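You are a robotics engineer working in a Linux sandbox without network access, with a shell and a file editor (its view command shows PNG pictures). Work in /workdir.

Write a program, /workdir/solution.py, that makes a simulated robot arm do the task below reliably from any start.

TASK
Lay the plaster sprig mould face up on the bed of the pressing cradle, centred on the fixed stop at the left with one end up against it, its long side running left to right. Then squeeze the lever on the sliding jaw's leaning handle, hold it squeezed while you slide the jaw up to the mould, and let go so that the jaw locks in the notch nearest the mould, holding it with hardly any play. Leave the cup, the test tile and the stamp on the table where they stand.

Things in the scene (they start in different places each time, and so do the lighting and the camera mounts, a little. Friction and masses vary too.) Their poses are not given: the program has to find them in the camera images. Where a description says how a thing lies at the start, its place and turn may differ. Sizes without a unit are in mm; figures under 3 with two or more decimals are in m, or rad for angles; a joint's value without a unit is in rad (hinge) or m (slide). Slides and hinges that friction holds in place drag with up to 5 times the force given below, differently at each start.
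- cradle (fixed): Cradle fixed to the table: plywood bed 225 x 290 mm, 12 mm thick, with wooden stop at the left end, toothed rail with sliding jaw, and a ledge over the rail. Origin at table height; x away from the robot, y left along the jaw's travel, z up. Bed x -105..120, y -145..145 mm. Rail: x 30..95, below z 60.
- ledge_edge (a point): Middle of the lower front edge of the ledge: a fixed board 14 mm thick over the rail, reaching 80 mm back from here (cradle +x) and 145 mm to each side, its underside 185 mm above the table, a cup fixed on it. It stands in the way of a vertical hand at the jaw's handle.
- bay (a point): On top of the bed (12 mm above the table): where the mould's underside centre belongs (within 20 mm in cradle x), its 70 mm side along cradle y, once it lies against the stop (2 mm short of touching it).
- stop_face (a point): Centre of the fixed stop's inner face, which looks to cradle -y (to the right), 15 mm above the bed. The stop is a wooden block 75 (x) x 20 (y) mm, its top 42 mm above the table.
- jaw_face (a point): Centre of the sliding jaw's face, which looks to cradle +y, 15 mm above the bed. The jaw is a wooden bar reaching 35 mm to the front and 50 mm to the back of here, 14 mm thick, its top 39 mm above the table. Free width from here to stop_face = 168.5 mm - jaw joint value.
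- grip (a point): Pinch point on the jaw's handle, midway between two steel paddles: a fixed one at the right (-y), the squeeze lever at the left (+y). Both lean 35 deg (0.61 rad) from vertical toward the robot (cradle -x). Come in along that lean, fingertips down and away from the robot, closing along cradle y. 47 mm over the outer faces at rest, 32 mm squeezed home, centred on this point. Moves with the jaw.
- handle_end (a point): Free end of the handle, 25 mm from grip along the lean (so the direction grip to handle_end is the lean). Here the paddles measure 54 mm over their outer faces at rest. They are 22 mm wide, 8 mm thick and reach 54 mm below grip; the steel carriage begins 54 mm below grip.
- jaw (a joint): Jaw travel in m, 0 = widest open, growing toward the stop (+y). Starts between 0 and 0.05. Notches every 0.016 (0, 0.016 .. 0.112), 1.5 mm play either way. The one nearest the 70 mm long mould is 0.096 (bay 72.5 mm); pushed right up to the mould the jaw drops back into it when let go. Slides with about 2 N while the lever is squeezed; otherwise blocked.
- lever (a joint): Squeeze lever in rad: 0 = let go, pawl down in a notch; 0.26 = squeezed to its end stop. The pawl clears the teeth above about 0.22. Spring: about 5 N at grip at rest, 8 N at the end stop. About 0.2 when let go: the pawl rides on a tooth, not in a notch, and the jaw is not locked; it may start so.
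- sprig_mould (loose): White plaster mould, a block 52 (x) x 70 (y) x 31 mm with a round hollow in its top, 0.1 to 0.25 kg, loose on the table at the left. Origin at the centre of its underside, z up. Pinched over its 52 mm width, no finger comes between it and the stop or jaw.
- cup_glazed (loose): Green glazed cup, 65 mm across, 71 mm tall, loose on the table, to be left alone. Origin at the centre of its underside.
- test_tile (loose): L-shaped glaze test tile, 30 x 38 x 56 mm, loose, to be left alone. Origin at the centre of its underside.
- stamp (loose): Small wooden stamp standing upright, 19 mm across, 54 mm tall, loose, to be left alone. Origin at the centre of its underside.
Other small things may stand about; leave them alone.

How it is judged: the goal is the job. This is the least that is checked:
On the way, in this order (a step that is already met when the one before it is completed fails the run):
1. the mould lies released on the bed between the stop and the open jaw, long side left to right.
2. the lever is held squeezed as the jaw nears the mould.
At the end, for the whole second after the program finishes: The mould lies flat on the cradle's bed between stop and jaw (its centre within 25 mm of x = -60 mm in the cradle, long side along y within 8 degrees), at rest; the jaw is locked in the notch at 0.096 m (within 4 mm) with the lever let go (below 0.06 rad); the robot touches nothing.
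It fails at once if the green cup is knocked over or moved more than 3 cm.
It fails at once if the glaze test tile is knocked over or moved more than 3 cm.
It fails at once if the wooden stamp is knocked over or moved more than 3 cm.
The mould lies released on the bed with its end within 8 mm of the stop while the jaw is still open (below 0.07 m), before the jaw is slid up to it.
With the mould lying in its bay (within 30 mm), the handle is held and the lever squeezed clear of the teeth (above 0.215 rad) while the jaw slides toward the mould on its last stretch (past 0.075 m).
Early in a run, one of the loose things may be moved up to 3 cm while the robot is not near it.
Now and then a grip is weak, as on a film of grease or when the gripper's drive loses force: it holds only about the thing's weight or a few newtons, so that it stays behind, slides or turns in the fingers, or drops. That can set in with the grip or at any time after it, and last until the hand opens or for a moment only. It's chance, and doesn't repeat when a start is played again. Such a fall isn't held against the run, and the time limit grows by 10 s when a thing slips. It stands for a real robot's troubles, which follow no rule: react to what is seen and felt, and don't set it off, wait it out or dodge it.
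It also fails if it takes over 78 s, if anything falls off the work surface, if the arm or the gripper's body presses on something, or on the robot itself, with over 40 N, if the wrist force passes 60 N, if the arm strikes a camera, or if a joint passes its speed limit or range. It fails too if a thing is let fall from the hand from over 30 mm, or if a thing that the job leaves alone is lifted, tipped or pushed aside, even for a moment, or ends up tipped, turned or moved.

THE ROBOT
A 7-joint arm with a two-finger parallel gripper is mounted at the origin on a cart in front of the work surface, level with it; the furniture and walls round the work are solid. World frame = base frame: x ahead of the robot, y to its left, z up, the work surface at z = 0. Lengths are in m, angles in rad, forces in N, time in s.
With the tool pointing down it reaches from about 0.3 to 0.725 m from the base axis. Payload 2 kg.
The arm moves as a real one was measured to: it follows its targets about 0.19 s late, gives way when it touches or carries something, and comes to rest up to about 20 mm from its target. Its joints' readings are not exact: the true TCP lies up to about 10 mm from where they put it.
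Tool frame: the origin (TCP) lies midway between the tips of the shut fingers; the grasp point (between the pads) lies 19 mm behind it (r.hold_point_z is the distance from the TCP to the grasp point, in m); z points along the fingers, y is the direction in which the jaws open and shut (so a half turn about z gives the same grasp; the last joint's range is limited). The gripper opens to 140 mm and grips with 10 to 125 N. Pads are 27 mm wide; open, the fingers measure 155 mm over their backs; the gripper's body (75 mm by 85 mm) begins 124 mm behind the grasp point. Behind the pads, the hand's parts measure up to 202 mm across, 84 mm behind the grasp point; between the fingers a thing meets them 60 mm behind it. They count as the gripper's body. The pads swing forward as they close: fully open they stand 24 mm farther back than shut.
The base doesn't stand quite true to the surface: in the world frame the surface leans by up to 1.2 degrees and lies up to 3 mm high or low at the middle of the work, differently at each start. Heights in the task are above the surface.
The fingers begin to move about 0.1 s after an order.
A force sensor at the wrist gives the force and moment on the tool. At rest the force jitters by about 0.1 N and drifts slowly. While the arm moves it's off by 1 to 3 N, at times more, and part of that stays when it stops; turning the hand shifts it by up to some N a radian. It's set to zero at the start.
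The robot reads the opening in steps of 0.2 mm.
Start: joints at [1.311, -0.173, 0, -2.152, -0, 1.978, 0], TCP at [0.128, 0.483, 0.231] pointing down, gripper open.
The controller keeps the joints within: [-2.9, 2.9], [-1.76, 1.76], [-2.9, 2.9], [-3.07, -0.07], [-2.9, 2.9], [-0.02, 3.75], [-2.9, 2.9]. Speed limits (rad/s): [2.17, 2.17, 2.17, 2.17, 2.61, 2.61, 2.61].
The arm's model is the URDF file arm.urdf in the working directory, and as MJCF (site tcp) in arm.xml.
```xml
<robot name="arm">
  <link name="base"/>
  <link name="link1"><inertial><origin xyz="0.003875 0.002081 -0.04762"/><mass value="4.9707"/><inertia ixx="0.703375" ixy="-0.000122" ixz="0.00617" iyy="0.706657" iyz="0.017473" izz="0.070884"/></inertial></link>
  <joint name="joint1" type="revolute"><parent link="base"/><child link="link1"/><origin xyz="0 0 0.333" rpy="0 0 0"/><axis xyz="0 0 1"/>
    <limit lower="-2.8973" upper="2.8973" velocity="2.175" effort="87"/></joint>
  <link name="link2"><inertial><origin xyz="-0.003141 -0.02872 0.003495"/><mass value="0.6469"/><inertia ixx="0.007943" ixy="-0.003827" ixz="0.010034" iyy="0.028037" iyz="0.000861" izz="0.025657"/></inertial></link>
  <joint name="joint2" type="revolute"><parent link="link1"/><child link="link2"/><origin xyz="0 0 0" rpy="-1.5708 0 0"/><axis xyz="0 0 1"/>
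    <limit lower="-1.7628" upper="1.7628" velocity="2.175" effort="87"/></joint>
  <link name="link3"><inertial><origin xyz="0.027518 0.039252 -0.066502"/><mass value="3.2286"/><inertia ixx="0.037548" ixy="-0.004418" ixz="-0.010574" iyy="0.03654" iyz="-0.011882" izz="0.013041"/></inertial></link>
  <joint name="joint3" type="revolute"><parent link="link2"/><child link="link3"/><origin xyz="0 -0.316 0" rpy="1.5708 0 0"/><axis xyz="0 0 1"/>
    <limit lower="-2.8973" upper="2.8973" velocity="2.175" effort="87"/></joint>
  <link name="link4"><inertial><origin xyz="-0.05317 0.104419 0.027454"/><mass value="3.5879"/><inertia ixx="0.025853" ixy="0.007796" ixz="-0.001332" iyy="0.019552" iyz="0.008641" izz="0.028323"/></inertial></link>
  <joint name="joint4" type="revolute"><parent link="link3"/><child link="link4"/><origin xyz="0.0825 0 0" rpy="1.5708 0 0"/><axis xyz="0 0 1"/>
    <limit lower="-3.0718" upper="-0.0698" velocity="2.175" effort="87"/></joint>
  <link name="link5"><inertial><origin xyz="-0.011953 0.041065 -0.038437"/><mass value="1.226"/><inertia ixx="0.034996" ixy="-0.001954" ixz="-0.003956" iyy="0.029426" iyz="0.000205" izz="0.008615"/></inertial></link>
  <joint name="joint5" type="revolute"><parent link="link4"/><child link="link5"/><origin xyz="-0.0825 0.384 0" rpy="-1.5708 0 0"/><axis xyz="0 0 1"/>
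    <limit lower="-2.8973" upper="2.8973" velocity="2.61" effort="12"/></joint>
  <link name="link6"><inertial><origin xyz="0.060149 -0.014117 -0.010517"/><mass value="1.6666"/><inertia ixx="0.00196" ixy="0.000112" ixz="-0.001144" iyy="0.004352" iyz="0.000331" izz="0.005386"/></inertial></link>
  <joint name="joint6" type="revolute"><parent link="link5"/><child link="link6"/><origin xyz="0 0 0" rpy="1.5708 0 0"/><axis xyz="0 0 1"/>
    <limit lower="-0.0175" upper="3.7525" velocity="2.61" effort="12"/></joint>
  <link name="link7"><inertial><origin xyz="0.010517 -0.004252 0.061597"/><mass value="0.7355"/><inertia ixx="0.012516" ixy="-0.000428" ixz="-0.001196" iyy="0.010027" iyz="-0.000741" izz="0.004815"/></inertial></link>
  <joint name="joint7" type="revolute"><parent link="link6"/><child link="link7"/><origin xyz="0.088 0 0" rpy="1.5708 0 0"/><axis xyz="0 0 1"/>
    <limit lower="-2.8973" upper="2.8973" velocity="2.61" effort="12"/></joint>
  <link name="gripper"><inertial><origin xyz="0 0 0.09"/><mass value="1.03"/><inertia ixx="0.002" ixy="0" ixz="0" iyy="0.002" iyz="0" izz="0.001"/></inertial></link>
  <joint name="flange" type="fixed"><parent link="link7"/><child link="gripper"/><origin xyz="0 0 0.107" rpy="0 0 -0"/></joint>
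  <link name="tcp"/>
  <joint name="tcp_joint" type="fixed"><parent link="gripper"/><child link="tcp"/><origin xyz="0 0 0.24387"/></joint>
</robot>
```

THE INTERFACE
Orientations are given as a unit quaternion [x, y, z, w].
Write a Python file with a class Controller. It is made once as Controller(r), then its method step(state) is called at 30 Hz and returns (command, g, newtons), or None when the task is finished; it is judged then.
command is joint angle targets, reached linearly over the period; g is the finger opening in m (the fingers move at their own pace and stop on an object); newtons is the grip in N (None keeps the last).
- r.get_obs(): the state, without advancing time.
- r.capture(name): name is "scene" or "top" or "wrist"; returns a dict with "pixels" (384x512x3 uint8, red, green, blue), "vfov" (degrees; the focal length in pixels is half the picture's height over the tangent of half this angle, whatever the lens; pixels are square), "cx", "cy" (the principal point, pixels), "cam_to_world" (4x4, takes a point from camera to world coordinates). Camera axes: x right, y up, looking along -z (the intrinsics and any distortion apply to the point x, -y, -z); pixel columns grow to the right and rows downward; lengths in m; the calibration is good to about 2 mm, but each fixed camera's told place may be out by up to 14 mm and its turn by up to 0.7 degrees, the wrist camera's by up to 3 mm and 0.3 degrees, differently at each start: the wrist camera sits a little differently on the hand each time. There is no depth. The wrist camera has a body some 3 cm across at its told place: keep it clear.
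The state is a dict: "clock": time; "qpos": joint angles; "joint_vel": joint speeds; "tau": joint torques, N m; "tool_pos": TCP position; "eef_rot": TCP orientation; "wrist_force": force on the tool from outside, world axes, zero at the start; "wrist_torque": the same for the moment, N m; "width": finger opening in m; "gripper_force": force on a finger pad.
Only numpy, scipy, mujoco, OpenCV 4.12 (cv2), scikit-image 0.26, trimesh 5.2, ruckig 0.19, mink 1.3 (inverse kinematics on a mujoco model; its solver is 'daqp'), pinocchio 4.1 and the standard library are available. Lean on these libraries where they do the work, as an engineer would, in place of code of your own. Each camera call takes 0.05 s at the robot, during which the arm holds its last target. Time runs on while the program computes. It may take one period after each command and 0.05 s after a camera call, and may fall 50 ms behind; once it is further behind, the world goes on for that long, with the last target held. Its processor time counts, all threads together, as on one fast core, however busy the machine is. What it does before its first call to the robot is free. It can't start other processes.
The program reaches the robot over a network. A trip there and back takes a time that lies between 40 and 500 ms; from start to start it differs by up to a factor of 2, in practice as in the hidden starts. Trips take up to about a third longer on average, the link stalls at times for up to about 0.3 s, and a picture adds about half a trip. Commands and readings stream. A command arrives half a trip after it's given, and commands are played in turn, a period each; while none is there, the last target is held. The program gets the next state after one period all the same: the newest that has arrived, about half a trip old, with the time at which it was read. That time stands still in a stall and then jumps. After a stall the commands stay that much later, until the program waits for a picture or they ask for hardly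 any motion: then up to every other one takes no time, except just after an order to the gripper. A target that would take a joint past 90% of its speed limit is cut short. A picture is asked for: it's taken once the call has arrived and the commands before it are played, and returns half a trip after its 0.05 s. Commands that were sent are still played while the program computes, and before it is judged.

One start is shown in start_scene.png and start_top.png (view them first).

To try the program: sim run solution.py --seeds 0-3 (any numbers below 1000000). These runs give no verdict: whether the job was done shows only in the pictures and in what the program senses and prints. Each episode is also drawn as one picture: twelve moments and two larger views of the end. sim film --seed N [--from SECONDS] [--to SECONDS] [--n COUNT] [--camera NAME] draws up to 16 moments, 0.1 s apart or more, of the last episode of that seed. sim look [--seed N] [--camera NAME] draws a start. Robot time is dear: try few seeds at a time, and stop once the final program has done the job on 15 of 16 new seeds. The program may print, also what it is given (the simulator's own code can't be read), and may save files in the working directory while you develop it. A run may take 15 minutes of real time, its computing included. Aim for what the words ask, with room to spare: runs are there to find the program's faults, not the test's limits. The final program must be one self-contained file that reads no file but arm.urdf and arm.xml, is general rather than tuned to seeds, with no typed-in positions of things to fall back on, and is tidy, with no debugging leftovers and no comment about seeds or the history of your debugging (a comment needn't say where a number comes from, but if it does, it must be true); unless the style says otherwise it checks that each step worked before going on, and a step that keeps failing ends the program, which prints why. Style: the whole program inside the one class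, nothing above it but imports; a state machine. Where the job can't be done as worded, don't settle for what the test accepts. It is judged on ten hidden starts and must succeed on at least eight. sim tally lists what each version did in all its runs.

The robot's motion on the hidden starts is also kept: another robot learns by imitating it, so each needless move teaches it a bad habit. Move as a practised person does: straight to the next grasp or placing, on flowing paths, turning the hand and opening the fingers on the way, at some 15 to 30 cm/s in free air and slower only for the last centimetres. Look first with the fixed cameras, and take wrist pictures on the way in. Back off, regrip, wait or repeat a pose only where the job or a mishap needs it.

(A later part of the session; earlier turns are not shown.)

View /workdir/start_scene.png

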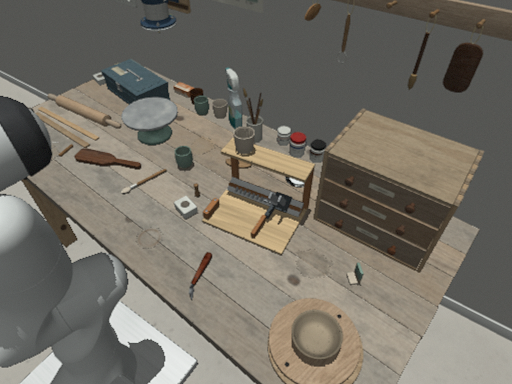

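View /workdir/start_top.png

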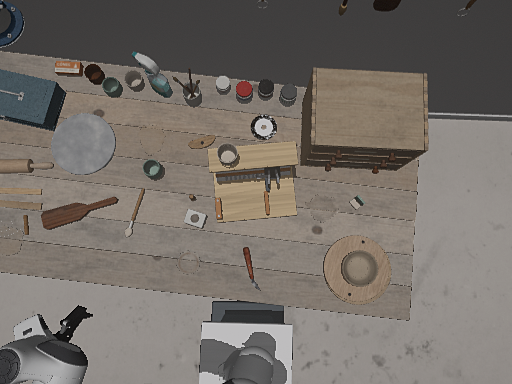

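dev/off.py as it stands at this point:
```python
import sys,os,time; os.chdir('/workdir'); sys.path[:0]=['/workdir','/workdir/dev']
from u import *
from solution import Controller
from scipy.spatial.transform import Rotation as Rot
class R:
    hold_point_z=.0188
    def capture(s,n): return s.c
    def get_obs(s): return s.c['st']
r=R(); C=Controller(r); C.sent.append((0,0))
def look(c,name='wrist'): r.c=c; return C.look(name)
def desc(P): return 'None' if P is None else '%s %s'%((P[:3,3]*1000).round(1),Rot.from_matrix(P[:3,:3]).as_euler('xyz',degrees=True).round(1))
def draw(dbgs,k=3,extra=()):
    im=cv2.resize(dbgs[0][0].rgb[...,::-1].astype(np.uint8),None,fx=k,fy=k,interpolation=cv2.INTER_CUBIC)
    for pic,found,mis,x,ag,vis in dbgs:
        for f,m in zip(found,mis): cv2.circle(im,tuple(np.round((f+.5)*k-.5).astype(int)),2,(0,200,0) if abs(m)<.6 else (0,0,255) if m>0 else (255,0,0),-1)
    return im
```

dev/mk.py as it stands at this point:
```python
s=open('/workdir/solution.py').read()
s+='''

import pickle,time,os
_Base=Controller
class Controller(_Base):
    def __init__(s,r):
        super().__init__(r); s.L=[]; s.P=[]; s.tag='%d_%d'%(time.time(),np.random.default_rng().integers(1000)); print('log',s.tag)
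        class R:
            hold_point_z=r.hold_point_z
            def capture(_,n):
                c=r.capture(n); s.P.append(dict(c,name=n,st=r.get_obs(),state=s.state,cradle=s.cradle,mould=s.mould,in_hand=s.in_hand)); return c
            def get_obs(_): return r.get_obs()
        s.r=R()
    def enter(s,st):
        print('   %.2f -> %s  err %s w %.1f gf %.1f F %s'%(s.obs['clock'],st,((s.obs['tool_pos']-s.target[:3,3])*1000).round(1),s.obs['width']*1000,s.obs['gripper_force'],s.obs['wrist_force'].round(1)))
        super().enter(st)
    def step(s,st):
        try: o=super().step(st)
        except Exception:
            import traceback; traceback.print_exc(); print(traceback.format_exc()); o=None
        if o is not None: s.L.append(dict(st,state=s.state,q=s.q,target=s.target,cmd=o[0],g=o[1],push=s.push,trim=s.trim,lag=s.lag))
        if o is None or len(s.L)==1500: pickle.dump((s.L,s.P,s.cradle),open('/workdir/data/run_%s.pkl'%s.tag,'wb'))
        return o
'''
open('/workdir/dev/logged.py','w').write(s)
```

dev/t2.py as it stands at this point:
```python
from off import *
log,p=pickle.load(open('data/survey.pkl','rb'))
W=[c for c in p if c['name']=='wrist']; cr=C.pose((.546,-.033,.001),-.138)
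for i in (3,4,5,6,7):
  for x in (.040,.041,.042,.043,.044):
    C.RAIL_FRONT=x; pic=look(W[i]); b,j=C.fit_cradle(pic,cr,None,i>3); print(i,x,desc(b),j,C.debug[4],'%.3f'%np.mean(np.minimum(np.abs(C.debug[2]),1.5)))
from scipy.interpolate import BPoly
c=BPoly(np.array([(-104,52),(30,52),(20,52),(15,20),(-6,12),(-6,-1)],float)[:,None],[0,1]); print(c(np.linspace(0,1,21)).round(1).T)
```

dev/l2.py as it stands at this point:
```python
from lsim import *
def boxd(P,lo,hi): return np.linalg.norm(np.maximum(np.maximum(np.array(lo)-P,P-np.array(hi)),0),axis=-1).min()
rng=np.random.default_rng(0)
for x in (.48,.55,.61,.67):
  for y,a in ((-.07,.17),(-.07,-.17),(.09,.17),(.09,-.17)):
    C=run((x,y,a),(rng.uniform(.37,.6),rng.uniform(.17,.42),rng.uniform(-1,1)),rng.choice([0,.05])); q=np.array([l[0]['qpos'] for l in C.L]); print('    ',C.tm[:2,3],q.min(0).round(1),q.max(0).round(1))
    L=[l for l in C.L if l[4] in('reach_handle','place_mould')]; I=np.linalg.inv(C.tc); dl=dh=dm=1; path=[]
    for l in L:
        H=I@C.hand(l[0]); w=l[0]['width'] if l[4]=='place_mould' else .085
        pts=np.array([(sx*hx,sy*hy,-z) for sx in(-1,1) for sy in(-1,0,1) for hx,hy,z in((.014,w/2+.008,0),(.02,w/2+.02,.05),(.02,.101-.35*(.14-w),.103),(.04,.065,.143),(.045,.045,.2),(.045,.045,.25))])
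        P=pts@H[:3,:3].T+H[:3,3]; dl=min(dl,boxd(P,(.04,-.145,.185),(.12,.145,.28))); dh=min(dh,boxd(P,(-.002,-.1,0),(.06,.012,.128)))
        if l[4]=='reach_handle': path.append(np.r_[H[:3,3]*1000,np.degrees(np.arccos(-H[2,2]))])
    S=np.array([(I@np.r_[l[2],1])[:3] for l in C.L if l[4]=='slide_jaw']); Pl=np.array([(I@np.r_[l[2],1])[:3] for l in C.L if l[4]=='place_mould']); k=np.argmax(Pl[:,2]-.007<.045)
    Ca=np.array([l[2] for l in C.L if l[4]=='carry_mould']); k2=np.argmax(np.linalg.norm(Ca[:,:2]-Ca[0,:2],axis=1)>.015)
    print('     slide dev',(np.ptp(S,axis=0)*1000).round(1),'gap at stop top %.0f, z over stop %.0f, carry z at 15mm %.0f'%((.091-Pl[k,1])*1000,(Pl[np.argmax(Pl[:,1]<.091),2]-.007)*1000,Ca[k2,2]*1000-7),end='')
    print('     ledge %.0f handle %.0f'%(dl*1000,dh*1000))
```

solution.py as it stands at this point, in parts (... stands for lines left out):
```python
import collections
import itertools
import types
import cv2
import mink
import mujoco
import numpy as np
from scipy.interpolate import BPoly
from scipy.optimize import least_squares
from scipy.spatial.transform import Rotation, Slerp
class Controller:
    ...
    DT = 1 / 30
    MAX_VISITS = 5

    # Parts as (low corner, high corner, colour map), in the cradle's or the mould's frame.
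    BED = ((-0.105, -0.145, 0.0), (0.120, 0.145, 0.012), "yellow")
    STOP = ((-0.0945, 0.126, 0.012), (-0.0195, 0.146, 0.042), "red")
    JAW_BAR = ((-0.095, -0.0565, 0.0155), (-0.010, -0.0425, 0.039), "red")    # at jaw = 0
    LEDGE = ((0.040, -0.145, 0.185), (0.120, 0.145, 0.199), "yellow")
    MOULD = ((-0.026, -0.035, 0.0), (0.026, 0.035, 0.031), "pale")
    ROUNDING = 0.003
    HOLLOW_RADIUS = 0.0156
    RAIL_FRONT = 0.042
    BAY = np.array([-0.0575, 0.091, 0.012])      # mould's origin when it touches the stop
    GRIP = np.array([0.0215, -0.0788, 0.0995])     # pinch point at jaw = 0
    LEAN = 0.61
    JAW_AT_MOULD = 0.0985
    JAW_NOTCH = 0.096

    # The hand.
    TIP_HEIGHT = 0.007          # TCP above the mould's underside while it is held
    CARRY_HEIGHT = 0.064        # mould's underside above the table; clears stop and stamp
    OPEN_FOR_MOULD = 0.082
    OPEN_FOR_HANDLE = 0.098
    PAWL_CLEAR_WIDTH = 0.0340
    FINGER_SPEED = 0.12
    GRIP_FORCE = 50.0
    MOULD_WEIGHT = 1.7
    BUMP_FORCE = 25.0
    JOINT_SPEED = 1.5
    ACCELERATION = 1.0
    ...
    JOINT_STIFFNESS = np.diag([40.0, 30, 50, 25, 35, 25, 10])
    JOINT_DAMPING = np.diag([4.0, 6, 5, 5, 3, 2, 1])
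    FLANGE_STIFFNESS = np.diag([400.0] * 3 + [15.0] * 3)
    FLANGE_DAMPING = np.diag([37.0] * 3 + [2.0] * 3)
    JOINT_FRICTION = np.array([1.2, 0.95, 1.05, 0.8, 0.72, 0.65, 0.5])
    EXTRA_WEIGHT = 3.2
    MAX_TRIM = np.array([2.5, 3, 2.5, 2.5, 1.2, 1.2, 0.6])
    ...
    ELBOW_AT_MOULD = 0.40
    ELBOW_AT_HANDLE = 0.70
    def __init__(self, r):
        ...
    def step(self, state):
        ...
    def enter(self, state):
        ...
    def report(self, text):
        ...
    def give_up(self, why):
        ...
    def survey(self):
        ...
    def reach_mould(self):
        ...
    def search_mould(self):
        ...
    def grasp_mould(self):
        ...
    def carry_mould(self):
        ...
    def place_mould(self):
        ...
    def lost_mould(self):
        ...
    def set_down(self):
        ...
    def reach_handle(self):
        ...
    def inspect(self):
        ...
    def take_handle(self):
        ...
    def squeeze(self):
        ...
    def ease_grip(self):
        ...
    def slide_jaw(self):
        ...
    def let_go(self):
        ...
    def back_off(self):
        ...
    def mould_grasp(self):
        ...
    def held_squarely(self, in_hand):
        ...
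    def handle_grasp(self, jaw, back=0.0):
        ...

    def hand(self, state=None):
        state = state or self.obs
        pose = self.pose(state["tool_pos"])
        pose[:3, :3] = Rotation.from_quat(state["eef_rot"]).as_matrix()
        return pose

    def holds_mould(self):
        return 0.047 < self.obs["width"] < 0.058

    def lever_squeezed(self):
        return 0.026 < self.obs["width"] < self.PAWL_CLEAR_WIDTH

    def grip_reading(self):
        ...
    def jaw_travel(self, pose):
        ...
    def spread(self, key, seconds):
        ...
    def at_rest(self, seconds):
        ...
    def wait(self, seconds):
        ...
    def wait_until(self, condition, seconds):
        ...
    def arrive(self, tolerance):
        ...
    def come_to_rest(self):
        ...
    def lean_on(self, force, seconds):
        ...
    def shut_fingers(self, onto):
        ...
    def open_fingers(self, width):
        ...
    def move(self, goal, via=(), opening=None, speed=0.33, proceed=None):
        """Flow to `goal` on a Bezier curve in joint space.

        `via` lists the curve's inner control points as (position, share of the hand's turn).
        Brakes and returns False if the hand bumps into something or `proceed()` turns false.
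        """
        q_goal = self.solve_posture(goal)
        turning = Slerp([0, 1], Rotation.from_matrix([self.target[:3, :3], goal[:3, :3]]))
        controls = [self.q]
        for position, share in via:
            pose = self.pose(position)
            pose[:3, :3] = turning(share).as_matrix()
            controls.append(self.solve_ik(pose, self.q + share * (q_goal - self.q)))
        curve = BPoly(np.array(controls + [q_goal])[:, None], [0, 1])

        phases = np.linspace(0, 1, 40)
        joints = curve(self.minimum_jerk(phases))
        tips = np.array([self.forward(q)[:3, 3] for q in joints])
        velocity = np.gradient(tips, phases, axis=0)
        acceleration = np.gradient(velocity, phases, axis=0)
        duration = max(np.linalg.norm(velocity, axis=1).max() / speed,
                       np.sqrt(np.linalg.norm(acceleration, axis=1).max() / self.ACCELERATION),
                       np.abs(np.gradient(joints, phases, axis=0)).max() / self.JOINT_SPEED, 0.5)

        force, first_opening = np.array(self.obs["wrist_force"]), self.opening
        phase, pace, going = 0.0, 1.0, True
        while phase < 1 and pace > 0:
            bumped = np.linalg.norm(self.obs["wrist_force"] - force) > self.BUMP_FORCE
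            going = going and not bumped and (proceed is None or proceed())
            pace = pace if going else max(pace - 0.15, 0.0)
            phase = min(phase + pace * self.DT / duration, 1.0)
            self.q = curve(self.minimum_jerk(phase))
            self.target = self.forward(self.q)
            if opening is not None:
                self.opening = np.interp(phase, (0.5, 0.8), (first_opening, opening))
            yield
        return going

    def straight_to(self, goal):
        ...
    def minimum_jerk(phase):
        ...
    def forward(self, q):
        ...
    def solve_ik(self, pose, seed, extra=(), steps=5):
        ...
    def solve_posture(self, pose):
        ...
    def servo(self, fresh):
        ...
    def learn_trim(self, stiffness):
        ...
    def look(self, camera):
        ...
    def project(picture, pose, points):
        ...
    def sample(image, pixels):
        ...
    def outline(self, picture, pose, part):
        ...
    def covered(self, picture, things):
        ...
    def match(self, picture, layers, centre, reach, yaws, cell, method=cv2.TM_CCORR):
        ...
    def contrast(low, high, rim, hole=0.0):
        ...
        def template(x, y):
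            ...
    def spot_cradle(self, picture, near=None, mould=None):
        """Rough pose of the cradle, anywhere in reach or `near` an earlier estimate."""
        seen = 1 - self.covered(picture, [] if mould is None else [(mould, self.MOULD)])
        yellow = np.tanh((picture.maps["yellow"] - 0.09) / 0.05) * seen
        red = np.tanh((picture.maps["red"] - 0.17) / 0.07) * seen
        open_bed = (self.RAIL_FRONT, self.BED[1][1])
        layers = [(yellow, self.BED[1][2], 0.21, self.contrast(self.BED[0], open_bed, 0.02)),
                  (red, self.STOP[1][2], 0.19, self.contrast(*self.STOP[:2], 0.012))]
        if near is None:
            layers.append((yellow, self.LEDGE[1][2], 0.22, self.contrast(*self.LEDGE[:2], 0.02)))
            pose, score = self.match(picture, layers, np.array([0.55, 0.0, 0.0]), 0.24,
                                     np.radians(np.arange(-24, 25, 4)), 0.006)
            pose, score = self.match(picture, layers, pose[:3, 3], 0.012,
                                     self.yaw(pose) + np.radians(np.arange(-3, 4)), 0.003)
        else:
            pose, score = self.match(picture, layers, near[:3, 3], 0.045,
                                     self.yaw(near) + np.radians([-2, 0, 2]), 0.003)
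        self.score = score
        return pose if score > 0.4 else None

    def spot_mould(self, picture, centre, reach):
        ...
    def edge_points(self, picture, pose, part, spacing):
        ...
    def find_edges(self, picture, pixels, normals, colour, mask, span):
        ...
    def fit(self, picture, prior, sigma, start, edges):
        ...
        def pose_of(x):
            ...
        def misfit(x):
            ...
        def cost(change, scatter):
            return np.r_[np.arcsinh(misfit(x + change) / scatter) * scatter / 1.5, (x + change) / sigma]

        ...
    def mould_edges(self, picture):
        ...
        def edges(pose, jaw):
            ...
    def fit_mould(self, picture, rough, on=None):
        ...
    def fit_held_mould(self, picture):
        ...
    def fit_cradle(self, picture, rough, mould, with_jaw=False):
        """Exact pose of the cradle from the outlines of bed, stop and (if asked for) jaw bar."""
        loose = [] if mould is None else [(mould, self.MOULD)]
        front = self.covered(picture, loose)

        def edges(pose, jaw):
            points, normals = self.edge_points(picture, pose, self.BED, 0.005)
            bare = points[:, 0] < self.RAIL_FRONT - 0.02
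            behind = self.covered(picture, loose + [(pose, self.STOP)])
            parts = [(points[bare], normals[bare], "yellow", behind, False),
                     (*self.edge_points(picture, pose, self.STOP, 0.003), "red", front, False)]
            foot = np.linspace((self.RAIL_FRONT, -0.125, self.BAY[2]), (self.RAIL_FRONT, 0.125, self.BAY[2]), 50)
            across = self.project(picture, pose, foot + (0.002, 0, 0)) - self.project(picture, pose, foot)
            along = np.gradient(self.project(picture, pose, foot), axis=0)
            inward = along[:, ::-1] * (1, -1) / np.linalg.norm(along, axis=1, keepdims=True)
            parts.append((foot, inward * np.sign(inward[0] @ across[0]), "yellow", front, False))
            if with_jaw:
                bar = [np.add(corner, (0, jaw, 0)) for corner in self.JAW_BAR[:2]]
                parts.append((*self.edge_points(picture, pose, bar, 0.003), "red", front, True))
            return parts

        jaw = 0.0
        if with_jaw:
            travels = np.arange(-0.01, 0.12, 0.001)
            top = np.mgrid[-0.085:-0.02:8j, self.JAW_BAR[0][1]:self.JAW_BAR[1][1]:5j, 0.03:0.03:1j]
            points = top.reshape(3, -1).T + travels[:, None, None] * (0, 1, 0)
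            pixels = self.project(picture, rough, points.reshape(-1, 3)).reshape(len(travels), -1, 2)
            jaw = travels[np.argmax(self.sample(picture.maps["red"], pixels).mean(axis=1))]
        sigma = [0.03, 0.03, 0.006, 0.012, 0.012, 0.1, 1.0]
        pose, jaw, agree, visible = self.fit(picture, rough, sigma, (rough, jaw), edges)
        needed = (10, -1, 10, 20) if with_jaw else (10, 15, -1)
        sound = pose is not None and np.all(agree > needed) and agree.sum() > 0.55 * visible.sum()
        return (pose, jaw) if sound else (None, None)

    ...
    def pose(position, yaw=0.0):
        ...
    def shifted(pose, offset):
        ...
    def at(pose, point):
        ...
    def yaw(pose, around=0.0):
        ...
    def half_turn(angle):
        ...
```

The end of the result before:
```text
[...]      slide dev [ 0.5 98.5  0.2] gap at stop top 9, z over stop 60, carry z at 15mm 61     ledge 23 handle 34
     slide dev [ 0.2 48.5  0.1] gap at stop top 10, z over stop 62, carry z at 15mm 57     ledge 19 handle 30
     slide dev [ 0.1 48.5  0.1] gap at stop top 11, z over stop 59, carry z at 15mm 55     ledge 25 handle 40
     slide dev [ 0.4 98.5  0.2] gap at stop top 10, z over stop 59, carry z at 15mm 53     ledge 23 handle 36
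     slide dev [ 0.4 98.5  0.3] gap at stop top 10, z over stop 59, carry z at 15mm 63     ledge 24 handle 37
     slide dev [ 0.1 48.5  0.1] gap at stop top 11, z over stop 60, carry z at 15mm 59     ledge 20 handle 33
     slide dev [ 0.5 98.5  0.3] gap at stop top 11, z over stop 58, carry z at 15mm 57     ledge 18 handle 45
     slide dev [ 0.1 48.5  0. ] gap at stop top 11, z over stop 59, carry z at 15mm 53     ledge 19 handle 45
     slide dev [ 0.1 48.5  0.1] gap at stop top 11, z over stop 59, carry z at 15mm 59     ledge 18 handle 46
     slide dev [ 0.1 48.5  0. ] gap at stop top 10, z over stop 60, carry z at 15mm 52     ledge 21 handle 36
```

```bash
cd /workdir; python - <<'E'
s=open('solution.py').read()
a=s.index("            foot = np.linspace"); b=s.index("            if with_jaw:\n                bar")
s=s[:a]+'''            points, normals = self.edge_points(picture, pose, self.RAIL, 0.005)
            foremost = points[:, 0] < self.RAIL[0][0] + self.ROUNDING
            parts.append((points[foremost], -normals[foremost], "yellow", front, False))
'''+s[b:]
s=s.replace("    RAIL_FRONT = 0.042\n","").replace("    LEDGE =",'    RAIL = ((0.040, -0.135, 0.010), (0.060, 0.135, 0.025))\n    LEDGE =').replace("self.RAIL_FRONT","self.RAIL[0][0]")
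open('solution.py','w').write(s)
E
cat > dev/t2.py <<'E'
from off import *
log,p=pickle.load(open('data/survey.pkl','rb'))
W=[c for c in p if c['name']=='wrist']; cr=C.pose((.546,-.033,.001),-.138)
L,P,cr2=pickle.load(open(glob.glob('data/run_*9049_870*')[0],'rb'))
for c,r0,wj in [(W[i],cr,i>3) for i in (3,4,5,6,7)]+[(P[2],cr2,False),(P[3],cr2,True)]:
  pic=look(c); print()
  for x in (.035,.037,.039,.041,.043):
    C.RAIL=((x,-.135,.010),(.06,.135,.025)); b,j=C.fit_cradle(pic,r0,None,wj); print(x,desc(b),j,C.debug[4],'%.3f'%np.mean(np.minimum(np.abs(C.debug[2]),1.5)))
E
cd dev; python t2.py
```

```text

0.035 [545.2 -36.5   1.3] [ 0.4 -0.2 -8.2] 0.0 [24 30  0] 0.724
0.037 [545.3 -36.5   1.4] [ 0.4 -0.2 -8.2] 0.0 [25 30  0] 0.718
0.039 [548.2 -35.2  20.2] [ 0.3 -0.1 -7.8] 0.0 [24 42 22] 0.413
0.041 [547.7 -35.4  16.6] [ 0.4 -0.1 -7.8] 0.0 [25 43 22] 0.499
0.043 [547.1 -35.7  13.2] [ 0.4 -0.2 -7.8] 0.0 [26 43 23] 0.613

0.035 None None [61 58  1 60] 0.433
0.037 None None [68 57  2 60] 0.426
0.039 None None [65 55  2 60] 0.545
0.041 None None [63 56  4 60] 0.661
0.043 None None [65 57  4 60] 0.653

0.035 None None [83 66  0 56] 0.442
0.037 None None [84 66  1 56] 0.443
0.039 None None [84 66  0 54] 0.449
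0.041 [545.6 -30.2   5.3] [ 0.1 -1.8 -7.7] 0.03520011268047343 [76 66 31 54] 0.630
0.043 None None [88 66  3 56] 0.638

0.035 None None [83 50  0 63] 0.346
0.037 None None [84 50  0 62] 0.352
0.039 None None [84 50  0 62] 0.352
0.041 None None [86 49  2 65] 0.603
0.043 None None [87 50  3 66] 0.596

0.035 None None [76 49  0 56] 0.619
0.037 None None [75 49  0 57] 0.641
0.039 None None [71 49  0 62] 0.646
0.041 None None [74 49  0 65] 0.621
0.043 None None [77 49  1 64] 0.641

0.035 [583.2 -14.2  -1.1] [-0.  -0.   8.3] 0.0 [21 46  0] 0.344
0.037 [583.2 -14.2  -1.2] [-0.  -0.   8.3] 0.0 [22 46  0] 0.358
0.039 [583.2 -14.2  -1.2] [-0.  -0.   8.3] 0.0 [22 46  0] 0.358
0.041 [586.6 -13.5  14.9] [ 0.  -0.3  8.6] 0.0 [21 40 13] 0.866
0.043 [586.2 -13.6  11.7] [-0.  -0.4  8.8] 0.0 [19 44 14] 0.753

0.035 [578.9 -13.4  19.4] [-0.3 -0.1  8.6] 0.008345363954886454 [24  8 45 42] 0.514
0.037 [579.5 -14.1  16.7] [-0.5 -0.1  8.5] 0.009338317803807243 [24  3 46 46] 0.516
0.039 [579.6 -14.8  14.5] [-0.6 -0.3  8.5] 0.01018749677965638 [24  3 46 46] 0.462
0.041 [579.3 -15.3  12.6] [-0.6 -0.2  8.5] 0.010886962119561654 [25  3 47 47] 0.473
0.043 [578.3 -15.8  11.6] [-0.7 -0.3  8.4] 0.011281919964681931 [25  4 46 49] 0.459
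```

```bash
cd /workdir/dev; sed -i 's/(.035,.037,.039,.041,.043)/(.045,.046,.047,.048,.049,.05)/' t2.py; python t2.py
```

```text

0.045 [546.8 -36.2   9.4] [ 0.5 -0.2 -7.6] 0.0 [26 48 23] 0.661
0.046 [546.8 -36.3   7.6] [ 0.5 -0.3 -7.5] 0.0 [27 48 23] 0.689
0.047 [546.6 -36.5   5.9] [ 0.5 -0.3 -7.4] 0.0 [26 43 23] 0.691
0.048 [546.3 -36.6   4. ] [ 0.5 -0.2 -7.4] 0.0 [25 37 24] 0.679
0.049 [546.1 -36.7   2. ] [ 0.5  0.  -7.5] 0.0 [26 33 24] 0.713
0.05 [545.7 -36.8   0.2] [ 0.4  0.2 -7.7] 0.0 [27 43 24] 0.773

0.045 [547.5 -34.1   7. ] [ 0.  -1.3 -7.5] 0.03601990925292078 [66 55 12 59] 0.682
0.046 [547.4 -34.2   6.9] [ 0.  -1.2 -7.6] 0.03598793167295455 [67 56 12 59] 0.646
0.047 [547.3 -34.1   6.7] [ 0.1 -1.1 -7.6] 0.03596195493850237 [68 54 11 59] 0.636
0.048 [547.1 -34.1   8.6] [ 0.4 -1.6 -7.6] 0.036607328672191186 [65 55 46 59] 0.595
0.049 [547.3 -34.1   7.7] [ 0.2 -1.4 -7.6] 0.03634323946103406 [67 58 42 59] 0.537
0.05 [547.3 -34.1   6.8] [ 0.1 -1.1 -7.6] 0.03608055624468196 [69 57 42 60] 0.501

0.045 None None [87 66  4 58] 0.644
0.046 None None [89 66  4 58] 0.663
0.047 None None [90 66  3 55] 0.683
0.048 [545.7 -30.2   5.5] [ 0.1 -2.  -7.6] 0.03520225158293776 [78 66 20 54] 0.734
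0.049 [545.7 -30.1   5.5] [ 0.1 -2.  -7.6] 0.03520056605137035 [78 66 50 54] 0.648
0.05 [545.6 -30.2   5.2] [ 0.1 -1.7 -7.6] 0.0352412043841074 [82 66 51 54] 0.596

0.045 None None [87 50  4 65] 0.608
0.046 None None [88 50  2 64] 0.620
0.047 [545.1 -29.    6.8] [-0.6 -2.2 -7.8] 0.034600320009545944 [78 50 30 61] 0.705
0.048 [545.2 -29.    6.4] [-0.4 -2.1 -7.8] 0.03476972478213913 [82 50 46 62] 0.633
0.049 [545.3 -28.9   5.9] [-0.3 -2.  -7.7] 0.034901505171144334 [86 50 49 61] 0.570
0.05 [545.3 -28.8   5.3] [-0.2 -1.7 -7.7] 0.034950750694301334 [88 50 50 62] 0.516

0.045 [537.5 -37.7   9.9] [-1.7 -1.7 -8.4] 0.03376090588661549 [76 49 27 58] 0.682
0.046 [537.6 -37.3   9.3] [-1.5 -1.6 -8.4] 0.03398146098666044 [76 49 27 60] 0.612
0.047 [537.9 -36.9   8.5] [-1.4 -1.5 -8.4] 0.03434115168243264 [78 49 36 60] 0.598
0.048 [538.2 -36.4   7.6] [-1.2 -1.3 -8.3] 0.03465567546273994 [77 49 47 60] 0.563
0.049 [538.5 -36.    6.8] [-1.  -1.2 -8.3] 0.03506391149477917 [75 49 48 61] 0.521
0.05 [538.8 -35.4   5.9] [-0.8 -1.1 -8.2] 0.03541150658569665 [74 49 48 62] 0.484

0.045 [585.5 -13.5   8.1] [-0.1 -0.5  8.8] 0.0 [18 52 14] 0.595
0.046 [584.9 -13.8   6.5] [-0.2 -0.5  8.6] 0.0 [23 52 14] 0.475
0.047 [584.5 -13.8   4.5] [-0.1 -0.2  8.5] 0.0 [23 51 14] 0.432
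0.048 [584.1 -14.    2.6] [-0.1 -0.   8.4] 0.0 [22 48 14] 0.398
0.049 [583.7 -14.    0.8] [-0.1 -0.   8.4] 0.0 [23 50 14] 0.378
0.05 [583.4 -14.   -0.9] [-0.1 -0.   8.4] 0.0 [22 47 14] 0.336

0.045 [578.1 -16.4   9.6] [-0.7 -0.4  8.4] 0.01216573284370813 [26  4 46 53] 0.506
0.046 [578.1 -16.7   8.7] [-0.8 -0.4  8.4] 0.012394933852545033 [26  4 46 53] 0.522
0.047 [577.8 -16.9   7.9] [-0.8 -0.5  8.3] 0.012691085445772915 [26  3 47 59] 0.510
0.048 [577.6 -17.3   7.1] [-0.8 -0.6  8.2] 0.013037907996844981 [27  3 47 63] 0.504
0.049 [577.6 -17.5   6. ] [-1.  -0.6  8.3] 0.013394840337791564 [30  3 48 63] 0.449
0.05 [577.5 -17.7   5.3] [-0.9 -0.5  8.3] 0.013674798733573381 [32  4 47 63] 0.420
```

```bash
cd /workdir/dev; cat > cal2.py <<'E'
from off import *
from scipy.optimize import least_squares
log,p=pickle.load(open('data/survey.pkl','rb'))
W=[c for c in p if c['name']=='wrist']; cr=C.pose((.546,-.033,.001),-.138)
C.RAIL=((.052,-.135,.010),(.07,.135,.025))
S=[(W[i],cr,i>3) for i in (3,4,5,6,7)]
for f in sorted(glob.glob('data/run_*'))[:int(sys.argv[1])]:
    L,P,c2=pickle.load(open(f,'rb')); S+=[(c,c2,c['state']=='inspect') for c in P[2:5] if c['state'] in('carry_mould','inspect')]
pics=[];P0=[];J=[];M=[]
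for c,r0,wj in S:
    pc=look(c); m=None
    if c.get('state')=='inspect': m=C.spot_mould(pc,C.at(r0,C.BAY),.04)
    b,j=C.fit_cradle(pc,r0,m,wj)
    if b is not None: pics.append(pc);P0.append(b);J.append(j if wj else None);M.append([] if m is None else [(m,C.MOULD)])
print(len(pics),len(S)); N=9
def parts(g,j):
    return [C.BED,((g[0]-.0375,g[1],.012),(g[0]+.0375,g[1]+.02,.042),'red'),((g[2],-.135,g[3]),(.07,.135,g[6]),'yellow'),((-.095,g[1]-.1685+j-.014,g[4]),(-.01,g[1]-.1685+j,.039),'red')]
def po(i,x):
    x=x[N+7*i:N+7*i+6]; s=C.pose(x[:3]); s[:3,:3]=Rot.from_rotvec(x[3:]).as_matrix(); return P0[i]@s
X=np.r_[-.057,.126,.052,.010,.0155,.003,.025,0,0,np.ravel([[0]*6+[j or 0] for j in J])]
for it in range(4):
    C.ROUNDING=X[5]; data=[]
    for i,pc in enumerate(pics):
        P=po(i,X); pr=parts(X,X[N+7*i+6])
        for k,pt in enumerate(pr[:4 if J[i] is not None else 3]):
            pts,n=C.edge_points(pc,P,pt,.003)
            if k==0: ok=pts[:,0]<.02; pts,n=pts[ok],n[ok]
            if k==2: ok=pts[:,0]<X[2]+X[5]; pts,n=pts[ok][::2],-n[ok][::2]
            f,snd,_=C.find_edges(pc,C.project(pc,P,pts),n,pt[2],C.covered(pc,M[i]+([(P,pr[1])] if k==0 else [])),5 if it<2 else 3)
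            lo,hi=np.array(pt[0])+X[5],np.array(pt[1])-X[5]; cl=np.clip(pts,lo,hi); out=(pts-cl)/X[5]; u=(cl-lo)/(hi-lo)
            data.append((i,k,u[snd],out[snd],n[snd],f[snd]))
    def res(x):
        r=[]
        for i,k,u,out,n,f in data:
            pr=parts(x,x[N+7*i+6]); lo,hi=np.array(pr[k][0])+x[5],np.array(pr[k][1])-x[5]
            r.append(((C.project(pics[i],po(i,x),lo+u*(hi-lo)+out*x[5])-f)*n).sum(1)+(x[7]*1000 if k in(1,3) else x[8]*1000 if k==0 else 0))
        for i in range(len(pics)): r.append(np.r_[Rot.from_matrix(po(i,x)[:3,:3]).as_rotvec()[:2]/.006,po(i,x)[2,3]/.004,x[N+7*i+6]*.01])
        return np.concatenate(r)
    s=least_squares(res,X,x_scale=.001,loss='soft_l1',f_scale=.5,max_nfev=15); X=s.x; print(X[:N]*1000,np.median(np.abs(s.fun)))
for i in range(len(pics)): print(desc(po(i,X)),X[N+7*i+6])
E
python cal2.py 1
```

```text
8 8
[-56.7476 126.617   44.7056  19.9062  15.8562   2.7919 214.336    0.0054   0.6447] 0.2795852062546894
[  -56.7179   126.6526    43.2399    20.91      15.9518     2.8596 -4892.1544     0.0287     0.5562] 0.30545911940501436
[  -56.7835   126.523     46.8826    20.91      15.6696     2.97   -4891.9788     0.04       0.6394] 0.27394477577336207
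[  -56.701    126.4708    49.0491    20.91      15.6938     3.0912 -4891.9371     0.0722     0.63  ] 0.2729180521126626
[546.  -36.5   0.7] [ 2.6 -2.7 -8.3] 7.244213189677547e-11
[548.2 -34.2   3.6] [-0.  -0.3 -7.4] 0.03490539547145133
[545.4 -29.9   2.1] [ 0.2  0.  -7.6] 0.03484586489003298
[545.3 -28.6   2.6] [ 0.   0.1 -7.5] 0.03470248264117205
[540.9 -31.8   0.5] [-0.   0.  -7.8] 0.03598435195048286
[584.1 -14.4   0.7] [-0.  -0.3  8.4] -2.0834164247283534e-13
[576.8 -17.5   3.6] [-0.9  0.3  8.3] 0.013064418094767428
[577.  -17.5   3.6] [-0.9  0.2  8.3] 0.01307625458590074
```

```bash
cd /workdir/dev; sed -i 's/C.RAIL=((.052,-.135,.010),(.07,.135,.025))/C.RAIL=((.0435,-.135,.020),(.07,.135,.028))/; s/(.07,.135,g\[6\])/(.07,.135,g[3]+.008)/; s/-.057,.126,.052,.010,/-.057,.126,.0435,.020,/' cal2.py; python cal2.py 1
```

```text
8 8
[  -56.8431   126.8533    44.1801    20.6487    15.7773     2.6151 -4470.3569    -0.0399     0.8098] 0.27783669928991417
[-56.8518 126.6973  44.1231  20.5035  15.7448   2.6669   3.2681  -0.0312   0.6883] 0.289027881664077
[-56.8531 126.7541  44.0341  20.6606  15.7858   2.6966 518.7601  -0.0122   0.7363] 0.28654077280144025
[  -56.8523   126.7928    44.0649    20.6518    15.7849     2.6297 -1120.2594    -0.0312     0.7446] 0.28623596154578246
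[546.3 -36.9  -0.2] [ 2.3 -2.1 -8. ] 4.158175049470603e-10
[548.6 -34.6   3.3] [ 0.  -0.6 -7.5] 0.0346433392661977
[546.2 -29.9   1.9] [ 0.1 -0.4 -7.6] 0.034356673297576766
[545.8 -28.5   1.9] [-0.   0.2 -7.5] 0.03432979778084333
[541.2 -31.9   0.9] [-0.1 -0.3 -7.8] 0.03550776488334275
[584.8 -14.5   2. ] [-0.  -0.4  8.5] 2.6167243270205808e-12
[576.3 -17.3   3.3] [-1.   0.9  8.3] 0.012246802722868821
[576.5 -17.4   3.1] [-1.   0.9  8.3] 0.012386002645122789
```

```bash
cd /workdir; python - <<'E'
s=open('solution.py').read()
def rep(a,b):
    global s
    assert a in s,a
    s=s.replace(a,b)
rep("((0.040, -0.135, 0.010), (0.060, 0.135, 0.025))","((0.044, -0.135, 0.0205), (0.060, 0.135, 0.0285))    # the toothed strip")
rep("ROUNDING = 0.003","ROUNDING = 0.0026")
rep("* scatter / 1.5,","* scatter / 2.5,")
rep("sigma = [0.03, 0.03, 0.006, 0.012, 0.012, 0.1, 1.0]","sigma = [0.03, 0.03, 0.005, 0.012, 0.012, 0.1, 1.0]")
rep("self.obs[\"wrist_force\"] - force) > self.BUMP_FORCE","self.force() - force) > self.BUMP_FORCE")
rep('force, first_opening = np.array(self.obs["wrist_force"]), self.opening','force, first_opening = self.force(), self.opening')
rep('''    def holds_mould(self):''','''    def force(self):
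        return np.median([s["wrist_force"] for s in list(self.felt)[-3:]], axis=0)

    def holds_mould(self):''')
open('solution.py','w').write(s)
E
python dev/mk.py; sim run dev/logged.py --seeds 0-1
```

```text
seed 0: ran (45.0 s, 0.17 s of it while the program computed)
  peaks (forces smoothed over 0.04 s; joint_speed as a share of its limit): {'wrist_N': 18.28, 'joint_speed': 0.65}
  printed:
    log 1799219367_959
       0.27 -> reach_mould  err [0. 0. 0.] w 140.1 gf 0.0 F [-0.  -0.2 -0. ]
       3.28 -> grasp_mould  err [-0.1  0.2  1.3] w 81.9 gf 0.0 F [-3.4 -0.9 -0.3]
       5.38 -> carry_mould  err [1.5 1.3 0.3] w 50.1 gf 50.6 F [-3.9 -1.   2.2]
       7.81 -> place_mould  err [ 1.  -1.4  0.5] w 50.1 gf 50.2 F [-0.1  0.7 -2.2]
       11.13 -> reach_handle  err [-0.8 -4.  -1.9] w 58.0 gf 0.0 F [-0.6 -0.6  0.1]
       12.58 -> inspect  err [-0.8 44.7 -8.1] w 92.4 gf 0.0 F [ 2.1 -2.5  2.6]
     13.1 s  inspect: mould +3.1 mm off centre, 0.3 mm from the stop, +0.3 deg askew; jaw at 36.1 mm
       13.07 -> take_handle  err [-0.2  0.1  1.2] w 98.0 gf 0.0 F [ 3.1 -3.7  2.4]
       14.42 -> squeeze  err [-0.5  2.8  5.1] w 98.0 gf 0.0 F [ 3.1 -3.8  1.7]
       15.54 -> slide_jaw  err [ 1.7 -1.1  1.8] w 29.9 gf 49.4 F [-10.6   0.2  14.4]
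       17.75 -> let_go  err [ 3.1 -0.   2.5] w 29.9 gf 49.7 F [  4.5 -13.5  -0.5]
       18.48 -> back_off  err [4.4 8.9 2.2] w 68.8 gf 0.0 F [ 2.8 -3.2  2.2]
       19.34 -> inspect  err [ 24.2 -10.3 -28.4] w 98.0 gf 0.0 F [ 2.3 -4.5  0.9]
     19.9 s  inspect: mould +3.0 mm off centre, 0.6 mm from the stop, +0.2 deg askew; jaw at 96.7 mm
     19.9 s  inspect: the jaw is not locked in the last notch
       19.88 -> take_handle  err [-2.1 -3.7  1.1] w 98.0 gf 0.0 F [ 2.2 -4.   2.1]
       21.02 -> squeeze  err [-1.9  2.9  3.6] w 98.0 gf 0.0 F [ 2.8 -3.5  1.3]
       22.15 -> slide_jaw  err [ 2.3 -1.5  1.3] w 29.9 gf 48.6 F [-6.7 -2.1 10.3]
       23.63 -> let_go  err [ 2.1 -1.5  1.3] w 29.9 gf 49.3 F [  4.9 -12.   -0.1]
       24.40 -> back_off  err [3.9 7.1 0.7] w 58.5 gf 0.0 F [ 2.7 -2.1  1.3]
       25.28 -> inspect  err [ 33.7 -10.4 -40.3] w 98.0 gf 0.0 F [ 2.8 -4.7  2.5]
     25.8 s  inspect: mould +3.0 mm off centre, 0.7 mm from the stop, +0.3 deg askew; jaw at 96.6 mm
     25.8 s  inspect: the jaw is not locked in the last notch
       25.78 -> take_handle  err [-2.  -6.9  1.5] w 98.0 gf 0.0 F [ 2.5 -3.6  2.6]
       27.12 -> squeeze  err [0.2 1.8 0.3] w 98.0 gf 0.0 F [ 3.  -3.9  1.3]
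       28.27 -> slide_jaw  err [ 2.1 -1.5  1.3] w 29.9 gf 48.7 F [-6.9 -2.5 10.5]
       29.73 -> let_go  err [ 1.9 -1.9  1.2] w 29.9 gf 49.3 F [  4.2 -11.7   0.1]
       30.58 -> back_off  err [3.7 6.4 0.6] w 56.5 gf 0.6 F [ 4.3 -1.4 -0.2]
       31.46 -> inspect  err [ 33.5 -10.6 -40.4] w 98.0 gf 0.0 F [ 1.8 -3.6  2.8]
     32.1 s  inspect: mould +3.0 mm off centre, 0.7 mm from the stop, +0.2 deg askew; jaw at 96.5 mm
     32.1 s  inspect: the jaw is not locked in the last notch
       32.08 -> take_handle  err [-2.1 -6.2  1.1] w 98.0 gf 0.0 F [ 2.8 -3.7  2.2]
       33.29 -> squeeze  err [-0.8  3.2  2.1] w 98.0 gf 0.0 F [ 3.2 -3.   1.6]
       34.39 -> slide_jaw  err [ 2.3 -1.6  1.5] w 29.9 gf 48.8 F [-6.8 -2.9 11.2]
       35.92 -> let_go  err [ 2.  -2.2  1.5] w 29.9 gf 49.4 F [  4.  -12.7   0.5]
       36.64 -> back_off  err [3.8 6.8 0.8] w 58.5 gf 0.0 F [ 2.9 -2.9  1.5]
       37.47 -> inspect  err [ 26.6 -11.2 -30.6] w 98.0 gf 0.0 F [ 2.1 -4.   1.4]
     37.9 s  inspect: mould +2.9 mm off centre, 0.8 mm from the stop, +0.3 deg askew; jaw at 96.5 mm
     37.9 s  inspect: the jaw is not locked in the last notch
       37.92 -> take_handle  err [-1.2 -5.   1.9] w 98.0 gf 0.0 F [ 2.7 -4.   2.2]
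       39.19 -> squeeze  err [-2.1  3.2  4.2] w 98.0 gf 0.0 F [ 2.6 -3.5  0.6]
       40.32 -> slide_jaw  err [ 2.2 -1.6  1.5] w 29.9 gf 48.9 F [-7.  -3.5 11.1]
       41.78 -> let_go  err [ 2.  -2.1  1.4] w 29.9 gf 49.5 F [  4.  -12.6   0.6]
       42.55 -> back_off  err [3.9 9.5 0.8] w 73.1 gf 0.0 F [ 2.5 -3.   3. ]
       43.42 -> inspect  err [ 17.8 -11.2 -18.8] w 98.0 gf 0.0 F [ 2.4 -4.3  2.9]
     43.4 s  back_off: giving up, the step 'inspect' keeps failing
seed 1: ran (20.17 s, 0.16 s of it while the program computed)
  peaks (forces smoothed over 0.04 s; joint_speed as a share of its limit): {'wrist_N': 18.71, 'joint_speed': 0.68}
  printed:
    log 1799219366_520
       0.21 -> reach_mould  err [-0.  0.  0.] w 140.1 gf 0.0 F [-0.2  0.  -0.1]
       3.16 -> grasp_mould  err [1.3 0.3 1.6] w 81.9 gf 0.0 F [-1.6 -0.3 -0.1]
       5.06 -> carry_mould  err [2.4 1.3 0.5] w 50.1 gf 50.0 F [-1.7 -0.3  2.2]
       7.16 -> place_mould  err [-0.3  0.   1.2] w 50.1 gf 49.8 F [ 0.8  1.  -2. ]
       10.26 -> reach_handle  err [ 1.3 -4.5 -0.8] w 54.2 gf 0.0 F [0.9 0.4 0.1]
       11.78 -> inspect  err [-3.3 17.9  2.7] w 98.0 gf 0.0 F [-3.8 -1.2 -1.1]
     12.1 s  inspect: mould +4.1 mm off centre, 0.5 mm from the stop, +1.8 deg askew; jaw at 15.4 mm
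       12.14 -> take_handle  err [-0.3  0.6 -0.3] w 98.0 gf 0.0 F [-3.6  0.1 -1.5]
       13.38 -> squeeze  err [0.4 0.8 5.4] w 98.0 gf 0.0 F [-3.1  0.3 -1.6]
       14.44 -> slide_jaw  err [2.4 1.6 0.5] w 29.5 gf 50.3 F [-12.8   3.3   6.1]
       16.89 -> let_go  err [4.  4.6 1.7] w 29.5 gf 53.6 F [ 6.1 -7.9 -9.8]
       17.52 -> back_off  err [3.2 9.  1.6] w 58.2 gf 0.0 F [-3.1  0.6 -1.6]
       18.40 -> inspect  err [12.  -4.  -7.8] w 98.0 gf 0.0 F [-3.2 -0.7 -0.7]
     18.7 s  inspect: mould +4.0 mm off centre, 0.3 mm from the stop, -1.1 deg askew; jaw at 97.1 mm
     18.7 s  inspect: mould clamped
       18.74 -> done  err [ 0.1 -1.5  2.6] w 98.0 gf 0.0 F [-3.4 -0.2 -1.4]
seed 0 drawn, picture: /workdir/pics/film_6_0.png
seed 1 drawn, picture: /workdir/pics/film_6_1.png
2 run
```

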